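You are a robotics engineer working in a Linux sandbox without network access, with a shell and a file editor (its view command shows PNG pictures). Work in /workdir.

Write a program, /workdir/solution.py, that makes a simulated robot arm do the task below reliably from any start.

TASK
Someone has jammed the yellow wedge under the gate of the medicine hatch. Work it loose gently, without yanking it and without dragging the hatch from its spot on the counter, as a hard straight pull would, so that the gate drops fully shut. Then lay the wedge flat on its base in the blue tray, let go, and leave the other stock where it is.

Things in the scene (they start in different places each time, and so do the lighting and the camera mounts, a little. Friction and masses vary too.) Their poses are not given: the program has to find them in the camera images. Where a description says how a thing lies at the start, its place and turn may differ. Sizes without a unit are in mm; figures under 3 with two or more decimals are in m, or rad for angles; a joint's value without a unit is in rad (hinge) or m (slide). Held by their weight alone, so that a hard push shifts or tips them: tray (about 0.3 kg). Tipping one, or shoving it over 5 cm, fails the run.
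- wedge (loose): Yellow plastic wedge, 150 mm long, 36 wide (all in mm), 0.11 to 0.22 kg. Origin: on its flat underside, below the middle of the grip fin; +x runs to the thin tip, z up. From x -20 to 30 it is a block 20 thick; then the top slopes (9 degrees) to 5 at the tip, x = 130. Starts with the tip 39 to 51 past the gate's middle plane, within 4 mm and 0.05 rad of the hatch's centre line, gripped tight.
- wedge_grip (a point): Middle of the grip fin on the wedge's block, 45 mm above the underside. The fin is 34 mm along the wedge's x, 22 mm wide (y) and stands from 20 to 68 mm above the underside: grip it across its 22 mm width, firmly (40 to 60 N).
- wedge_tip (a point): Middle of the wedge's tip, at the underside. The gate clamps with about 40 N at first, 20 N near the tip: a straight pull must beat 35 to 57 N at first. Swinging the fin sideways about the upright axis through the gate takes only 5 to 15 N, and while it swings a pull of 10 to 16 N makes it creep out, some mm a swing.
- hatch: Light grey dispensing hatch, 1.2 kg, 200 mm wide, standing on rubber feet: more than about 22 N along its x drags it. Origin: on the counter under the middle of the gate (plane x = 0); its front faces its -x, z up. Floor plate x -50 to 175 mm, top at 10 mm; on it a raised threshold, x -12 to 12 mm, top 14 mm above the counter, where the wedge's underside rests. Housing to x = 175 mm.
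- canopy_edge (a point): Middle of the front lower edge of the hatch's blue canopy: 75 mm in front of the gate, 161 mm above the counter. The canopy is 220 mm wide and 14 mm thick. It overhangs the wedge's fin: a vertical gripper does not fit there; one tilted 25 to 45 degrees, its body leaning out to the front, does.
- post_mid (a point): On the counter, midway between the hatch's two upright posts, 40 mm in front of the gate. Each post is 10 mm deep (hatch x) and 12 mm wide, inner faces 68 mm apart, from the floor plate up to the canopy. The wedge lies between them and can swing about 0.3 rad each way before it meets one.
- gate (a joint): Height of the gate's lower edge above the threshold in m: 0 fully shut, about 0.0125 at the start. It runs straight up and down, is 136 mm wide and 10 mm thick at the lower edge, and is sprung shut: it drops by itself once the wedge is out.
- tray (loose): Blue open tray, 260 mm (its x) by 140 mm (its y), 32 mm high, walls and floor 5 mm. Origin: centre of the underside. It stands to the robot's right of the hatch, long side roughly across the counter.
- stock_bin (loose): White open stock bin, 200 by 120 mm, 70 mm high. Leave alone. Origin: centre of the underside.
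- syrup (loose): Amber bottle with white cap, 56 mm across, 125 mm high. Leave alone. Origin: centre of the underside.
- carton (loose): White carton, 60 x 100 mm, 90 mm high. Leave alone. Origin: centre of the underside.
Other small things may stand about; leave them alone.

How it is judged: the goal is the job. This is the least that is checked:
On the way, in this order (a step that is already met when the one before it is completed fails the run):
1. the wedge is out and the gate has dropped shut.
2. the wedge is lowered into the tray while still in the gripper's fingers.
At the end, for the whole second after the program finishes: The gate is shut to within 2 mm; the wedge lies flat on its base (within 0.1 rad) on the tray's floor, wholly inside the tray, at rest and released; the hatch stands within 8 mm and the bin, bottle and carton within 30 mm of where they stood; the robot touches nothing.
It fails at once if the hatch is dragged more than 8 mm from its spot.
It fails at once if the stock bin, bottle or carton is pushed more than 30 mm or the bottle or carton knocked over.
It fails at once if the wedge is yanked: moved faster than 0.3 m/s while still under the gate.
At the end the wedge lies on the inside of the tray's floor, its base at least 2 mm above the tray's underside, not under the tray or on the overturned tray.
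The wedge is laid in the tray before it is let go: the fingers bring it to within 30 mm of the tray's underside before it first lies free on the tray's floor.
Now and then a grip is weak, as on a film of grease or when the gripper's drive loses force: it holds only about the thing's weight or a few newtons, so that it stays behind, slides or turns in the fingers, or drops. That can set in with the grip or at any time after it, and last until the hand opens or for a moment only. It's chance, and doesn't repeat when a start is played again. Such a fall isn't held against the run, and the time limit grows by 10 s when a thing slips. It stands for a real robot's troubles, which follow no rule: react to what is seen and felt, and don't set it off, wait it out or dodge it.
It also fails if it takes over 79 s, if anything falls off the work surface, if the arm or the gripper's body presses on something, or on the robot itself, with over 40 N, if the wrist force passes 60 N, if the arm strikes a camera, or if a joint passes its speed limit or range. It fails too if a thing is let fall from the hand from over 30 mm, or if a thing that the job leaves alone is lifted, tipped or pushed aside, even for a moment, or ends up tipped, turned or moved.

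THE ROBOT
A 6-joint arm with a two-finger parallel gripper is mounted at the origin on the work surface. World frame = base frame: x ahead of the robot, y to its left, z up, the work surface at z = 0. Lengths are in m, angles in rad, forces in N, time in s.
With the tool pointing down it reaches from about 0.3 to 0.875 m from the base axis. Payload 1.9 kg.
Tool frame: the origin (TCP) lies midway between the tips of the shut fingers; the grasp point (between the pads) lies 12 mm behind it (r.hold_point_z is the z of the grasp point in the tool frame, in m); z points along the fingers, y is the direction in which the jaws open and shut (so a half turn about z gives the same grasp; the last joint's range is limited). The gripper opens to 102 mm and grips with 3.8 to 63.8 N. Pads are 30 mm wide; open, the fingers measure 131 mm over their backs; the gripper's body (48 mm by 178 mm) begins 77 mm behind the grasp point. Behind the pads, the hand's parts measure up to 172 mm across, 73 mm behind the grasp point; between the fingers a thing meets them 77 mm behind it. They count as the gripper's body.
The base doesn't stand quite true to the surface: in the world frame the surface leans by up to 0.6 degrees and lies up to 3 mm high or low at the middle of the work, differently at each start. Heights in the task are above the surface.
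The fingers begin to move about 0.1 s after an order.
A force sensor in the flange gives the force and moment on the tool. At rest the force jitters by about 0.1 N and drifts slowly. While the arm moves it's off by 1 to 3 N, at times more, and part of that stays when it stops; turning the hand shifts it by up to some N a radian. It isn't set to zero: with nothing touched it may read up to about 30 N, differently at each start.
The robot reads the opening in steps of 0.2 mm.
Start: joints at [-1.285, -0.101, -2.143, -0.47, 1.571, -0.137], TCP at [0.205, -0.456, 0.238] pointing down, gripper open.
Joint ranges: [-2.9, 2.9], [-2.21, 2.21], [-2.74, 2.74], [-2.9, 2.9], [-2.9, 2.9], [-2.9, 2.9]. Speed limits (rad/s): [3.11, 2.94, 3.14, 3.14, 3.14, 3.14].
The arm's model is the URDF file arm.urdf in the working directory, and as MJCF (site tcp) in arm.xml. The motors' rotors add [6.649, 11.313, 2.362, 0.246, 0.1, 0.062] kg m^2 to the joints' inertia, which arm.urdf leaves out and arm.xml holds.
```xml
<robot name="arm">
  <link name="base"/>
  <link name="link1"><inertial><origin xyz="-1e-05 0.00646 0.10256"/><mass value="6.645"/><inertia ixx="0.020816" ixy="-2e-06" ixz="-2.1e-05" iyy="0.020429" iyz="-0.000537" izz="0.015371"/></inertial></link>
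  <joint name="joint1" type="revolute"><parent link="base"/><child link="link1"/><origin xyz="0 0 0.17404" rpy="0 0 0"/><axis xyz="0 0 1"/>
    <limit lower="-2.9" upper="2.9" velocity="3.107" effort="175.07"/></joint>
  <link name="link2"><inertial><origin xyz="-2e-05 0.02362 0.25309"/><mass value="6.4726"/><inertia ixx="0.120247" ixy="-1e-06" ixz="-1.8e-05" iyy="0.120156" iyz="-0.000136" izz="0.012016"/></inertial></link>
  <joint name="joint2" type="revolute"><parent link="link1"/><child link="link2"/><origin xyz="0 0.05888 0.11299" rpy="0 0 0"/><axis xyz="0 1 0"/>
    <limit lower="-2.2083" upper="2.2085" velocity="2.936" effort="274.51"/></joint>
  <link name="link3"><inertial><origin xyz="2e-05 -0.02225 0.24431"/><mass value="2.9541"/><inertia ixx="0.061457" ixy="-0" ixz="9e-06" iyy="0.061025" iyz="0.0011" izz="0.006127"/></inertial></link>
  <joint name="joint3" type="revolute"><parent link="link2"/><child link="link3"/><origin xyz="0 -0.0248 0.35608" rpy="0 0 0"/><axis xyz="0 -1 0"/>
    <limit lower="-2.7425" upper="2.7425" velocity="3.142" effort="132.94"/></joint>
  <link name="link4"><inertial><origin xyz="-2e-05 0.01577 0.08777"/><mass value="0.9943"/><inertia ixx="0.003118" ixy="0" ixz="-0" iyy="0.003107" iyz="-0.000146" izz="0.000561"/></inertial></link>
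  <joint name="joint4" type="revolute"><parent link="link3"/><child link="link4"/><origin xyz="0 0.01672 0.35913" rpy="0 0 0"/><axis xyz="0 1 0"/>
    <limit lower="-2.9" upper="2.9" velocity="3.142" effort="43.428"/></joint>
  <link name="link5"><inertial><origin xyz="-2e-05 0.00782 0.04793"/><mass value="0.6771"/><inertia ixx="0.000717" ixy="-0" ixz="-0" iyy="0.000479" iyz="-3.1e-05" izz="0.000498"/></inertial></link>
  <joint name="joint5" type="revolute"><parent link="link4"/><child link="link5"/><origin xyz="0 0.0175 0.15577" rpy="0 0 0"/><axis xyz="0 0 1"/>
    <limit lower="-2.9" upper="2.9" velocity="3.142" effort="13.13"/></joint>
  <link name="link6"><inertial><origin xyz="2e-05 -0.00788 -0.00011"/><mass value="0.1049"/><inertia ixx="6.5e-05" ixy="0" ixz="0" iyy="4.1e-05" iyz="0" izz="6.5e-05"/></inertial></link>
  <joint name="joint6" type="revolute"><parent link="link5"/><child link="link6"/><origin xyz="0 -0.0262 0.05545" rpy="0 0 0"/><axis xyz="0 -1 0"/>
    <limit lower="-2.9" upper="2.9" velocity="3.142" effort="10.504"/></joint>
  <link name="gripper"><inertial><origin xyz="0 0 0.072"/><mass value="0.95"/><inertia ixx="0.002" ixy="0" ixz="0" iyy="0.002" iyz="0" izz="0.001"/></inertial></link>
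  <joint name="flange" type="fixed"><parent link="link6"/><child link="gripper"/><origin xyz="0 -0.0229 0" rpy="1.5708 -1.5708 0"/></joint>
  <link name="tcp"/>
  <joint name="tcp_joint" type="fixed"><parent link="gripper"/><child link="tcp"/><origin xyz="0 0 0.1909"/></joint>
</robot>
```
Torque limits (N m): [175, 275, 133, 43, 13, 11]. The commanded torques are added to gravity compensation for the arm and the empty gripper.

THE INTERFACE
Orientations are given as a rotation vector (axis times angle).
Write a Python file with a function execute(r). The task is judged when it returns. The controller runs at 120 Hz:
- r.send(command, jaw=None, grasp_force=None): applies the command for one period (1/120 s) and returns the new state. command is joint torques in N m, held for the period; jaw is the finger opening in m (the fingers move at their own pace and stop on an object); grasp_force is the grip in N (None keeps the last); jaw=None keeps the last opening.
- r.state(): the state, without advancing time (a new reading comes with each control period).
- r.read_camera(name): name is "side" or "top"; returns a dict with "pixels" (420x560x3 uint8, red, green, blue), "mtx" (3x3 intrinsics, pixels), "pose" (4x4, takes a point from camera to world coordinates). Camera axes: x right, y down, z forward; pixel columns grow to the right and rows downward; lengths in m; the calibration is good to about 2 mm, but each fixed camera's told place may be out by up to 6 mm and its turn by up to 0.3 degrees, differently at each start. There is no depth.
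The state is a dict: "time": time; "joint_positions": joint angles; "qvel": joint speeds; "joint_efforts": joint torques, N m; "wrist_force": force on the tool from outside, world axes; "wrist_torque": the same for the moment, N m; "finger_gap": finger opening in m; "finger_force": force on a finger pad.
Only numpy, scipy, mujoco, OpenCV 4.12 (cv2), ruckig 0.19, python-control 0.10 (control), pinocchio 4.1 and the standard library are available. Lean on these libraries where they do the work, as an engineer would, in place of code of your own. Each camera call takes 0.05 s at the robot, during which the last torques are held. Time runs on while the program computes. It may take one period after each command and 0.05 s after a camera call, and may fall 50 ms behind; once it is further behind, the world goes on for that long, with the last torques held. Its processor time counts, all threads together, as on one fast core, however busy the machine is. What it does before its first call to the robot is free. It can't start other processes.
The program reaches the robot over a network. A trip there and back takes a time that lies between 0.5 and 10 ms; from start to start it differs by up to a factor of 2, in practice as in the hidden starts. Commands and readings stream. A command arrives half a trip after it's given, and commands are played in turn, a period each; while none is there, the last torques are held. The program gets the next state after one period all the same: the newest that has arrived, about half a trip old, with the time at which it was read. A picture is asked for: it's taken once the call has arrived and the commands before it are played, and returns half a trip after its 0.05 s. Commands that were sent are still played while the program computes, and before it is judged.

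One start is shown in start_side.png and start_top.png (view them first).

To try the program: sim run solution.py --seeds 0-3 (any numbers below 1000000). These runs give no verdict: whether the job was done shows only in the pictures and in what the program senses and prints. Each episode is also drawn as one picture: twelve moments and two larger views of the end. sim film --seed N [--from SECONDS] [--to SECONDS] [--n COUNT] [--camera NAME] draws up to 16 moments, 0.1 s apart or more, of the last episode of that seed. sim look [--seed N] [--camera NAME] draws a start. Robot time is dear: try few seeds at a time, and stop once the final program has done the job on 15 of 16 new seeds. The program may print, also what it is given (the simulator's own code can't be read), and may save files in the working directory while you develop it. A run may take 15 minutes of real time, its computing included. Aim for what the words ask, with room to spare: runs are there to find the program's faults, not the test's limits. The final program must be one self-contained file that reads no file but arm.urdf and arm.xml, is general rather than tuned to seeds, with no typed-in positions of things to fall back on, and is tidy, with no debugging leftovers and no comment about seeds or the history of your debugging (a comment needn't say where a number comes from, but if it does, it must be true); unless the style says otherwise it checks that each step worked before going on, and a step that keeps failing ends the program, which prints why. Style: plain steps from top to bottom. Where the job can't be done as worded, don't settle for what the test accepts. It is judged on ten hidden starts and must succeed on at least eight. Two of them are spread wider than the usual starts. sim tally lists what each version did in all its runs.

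View /workdir/start_side.png

View /workdir/start_top.png

```bash
cd /workdir; ls -la; cat arm.xml; sim --help; sim run --help; sim look --help; sim film --help; nproc; python --version
```

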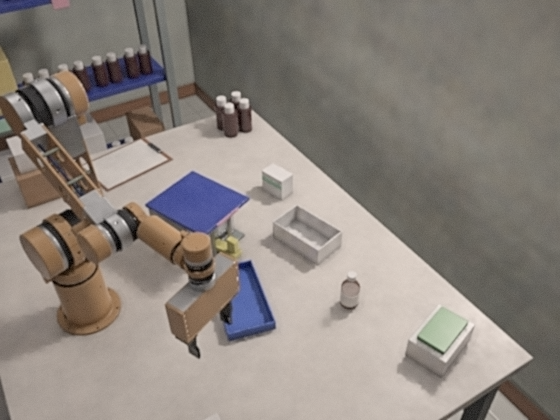

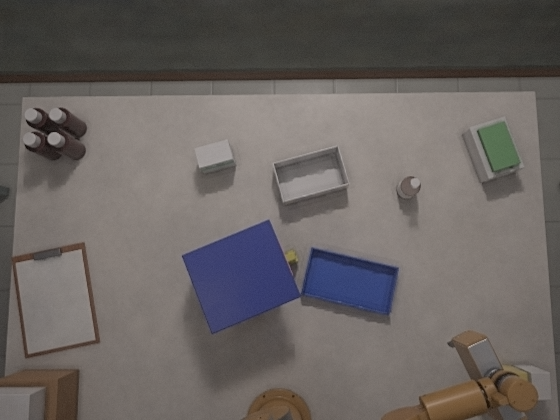

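```text
total 612
drwxr-xr-x  3 agent agent   4096 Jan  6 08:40 .
drwxr-xr-x 23 root  root    4096 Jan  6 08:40 ..
-rw-r--r--  1 agent agent   3054 Jan  1  1970 arm.urdf
-rw-r--r--  1 agent agent   2091 Jan  1  1970 arm.xml
drwxr-xr-x  2 agent agent   4096 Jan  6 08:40 pics
-rw-r--r--  1 agent agent 324472 Jan  1  1970 start_side.png
-rw-r--r--  1 agent agent 278481 Jan  1  1970 start_top.png
<mujoco model="arm">
  <compiler angle="radian" eulerseq="XYZ"/>
  <worldbody>
    <body name="link1" pos="0 0 0.17404" euler="0 0 0">
      <joint name="joint1" axis="0 0 1" range="-2.9 2.9" armature="6.65"/>
      <inertial pos="-1e-05 0.00646 0.10256" mass="6.645" fullinertia="0.020816 0.020429 0.015371 -2e-06 -2.1e-05 -0.000537"/>
      <body name="link2" pos="0 0.05888 0.11299" euler="0 0 0">
        <joint name="joint2" axis="0 1 0" range="-2.2083 2.2085" armature="11.3"/>
        <inertial pos="-2e-05 0.02362 0.25309" mass="6.4726" fullinertia="0.120247 0.120156 0.012016 -1e-06 -1.8e-05 -0.000136"/>
        <body name="link3" pos="0 -0.0248 0.35608" euler="0 0 0">
          <joint name="joint3" axis="0 -1 0" range="-2.7425 2.7425" armature="2.36"/>
          <inertial pos="2e-05 -0.02225 0.24431" mass="2.9541" fullinertia="0.061457 0.061025 0.006127 -0 9e-06 0.0011"/>
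          <body name="link4" pos="0 0.01672 0.35913" euler="0 0 0">
            <joint name="joint4" axis="0 1 0" range="-2.9 2.9" armature="0.246"/>
            <inertial pos="-2e-05 0.01577 0.08777" mass="0.9943" fullinertia="0.003118 0.003107 0.000561 0 -0 -0.000146"/>
            <body name="link5" pos="0 0.0175 0.15577" euler="0 0 0">
              <joint name="joint5" axis="0 0 1" range="-2.9 2.9" armature="0.0996"/>
              <inertial pos="-2e-05 0.00782 0.04793" mass="0.6771" fullinertia="0.000717 0.000479 0.000498 -0 -0 -3.1e-05"/>
              <body name="link6" pos="0 -0.0262 0.05545" euler="0 0 0">
                <joint name="joint6" axis="0 -1 0" range="-2.9 2.9" armature="0.0619"/>
                <inertial pos="2e-05 -0.00788 -0.00011" mass="0.1049" fullinertia="6.5e-05 4.1e-05 6.5e-05 0 0 0"/>
                <body name="gripper" pos="0 -0.0229 0" euler="1.5708 -1.5708 0">
                  <inertial pos="0 0 0.072" mass="0.95" diaginertia="0.002 0.002 0.001"/>
                  <site name="tcp" pos="0 0 0.1909"/>
                </body>
              </body>
            </body>
          </body>
        </body>
      </body>
    </body>
  </worldbody>
</mujoco>usage: sim [-h] {run,look,film,tally} ...

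positional arguments:
  {run,look,film,tally}

options:
  -h, --help            show this help message and exit
usage: sim run [-h] [--seeds SEEDS] [--film] program

positional arguments:
  program

options:
  -h, --help     show this help message and exit
  --seeds SEEDS
  --film
usage: sim look [-h] [--seed SEED] [--camera CAMERA]

options:
  -h, --help       show this help message and exit
  --seed SEED
  --camera CAMERA
usage: sim film [-h] [--seed SEED] [--from START] [--to STOP] [--n N]
                [--camera CAMERA]

options:
  -h, --help       show this help message and exit
  --seed SEED
  --from START
  --to STOP
  --n N
  --camera CAMERA
4
Python 3.13.15
```

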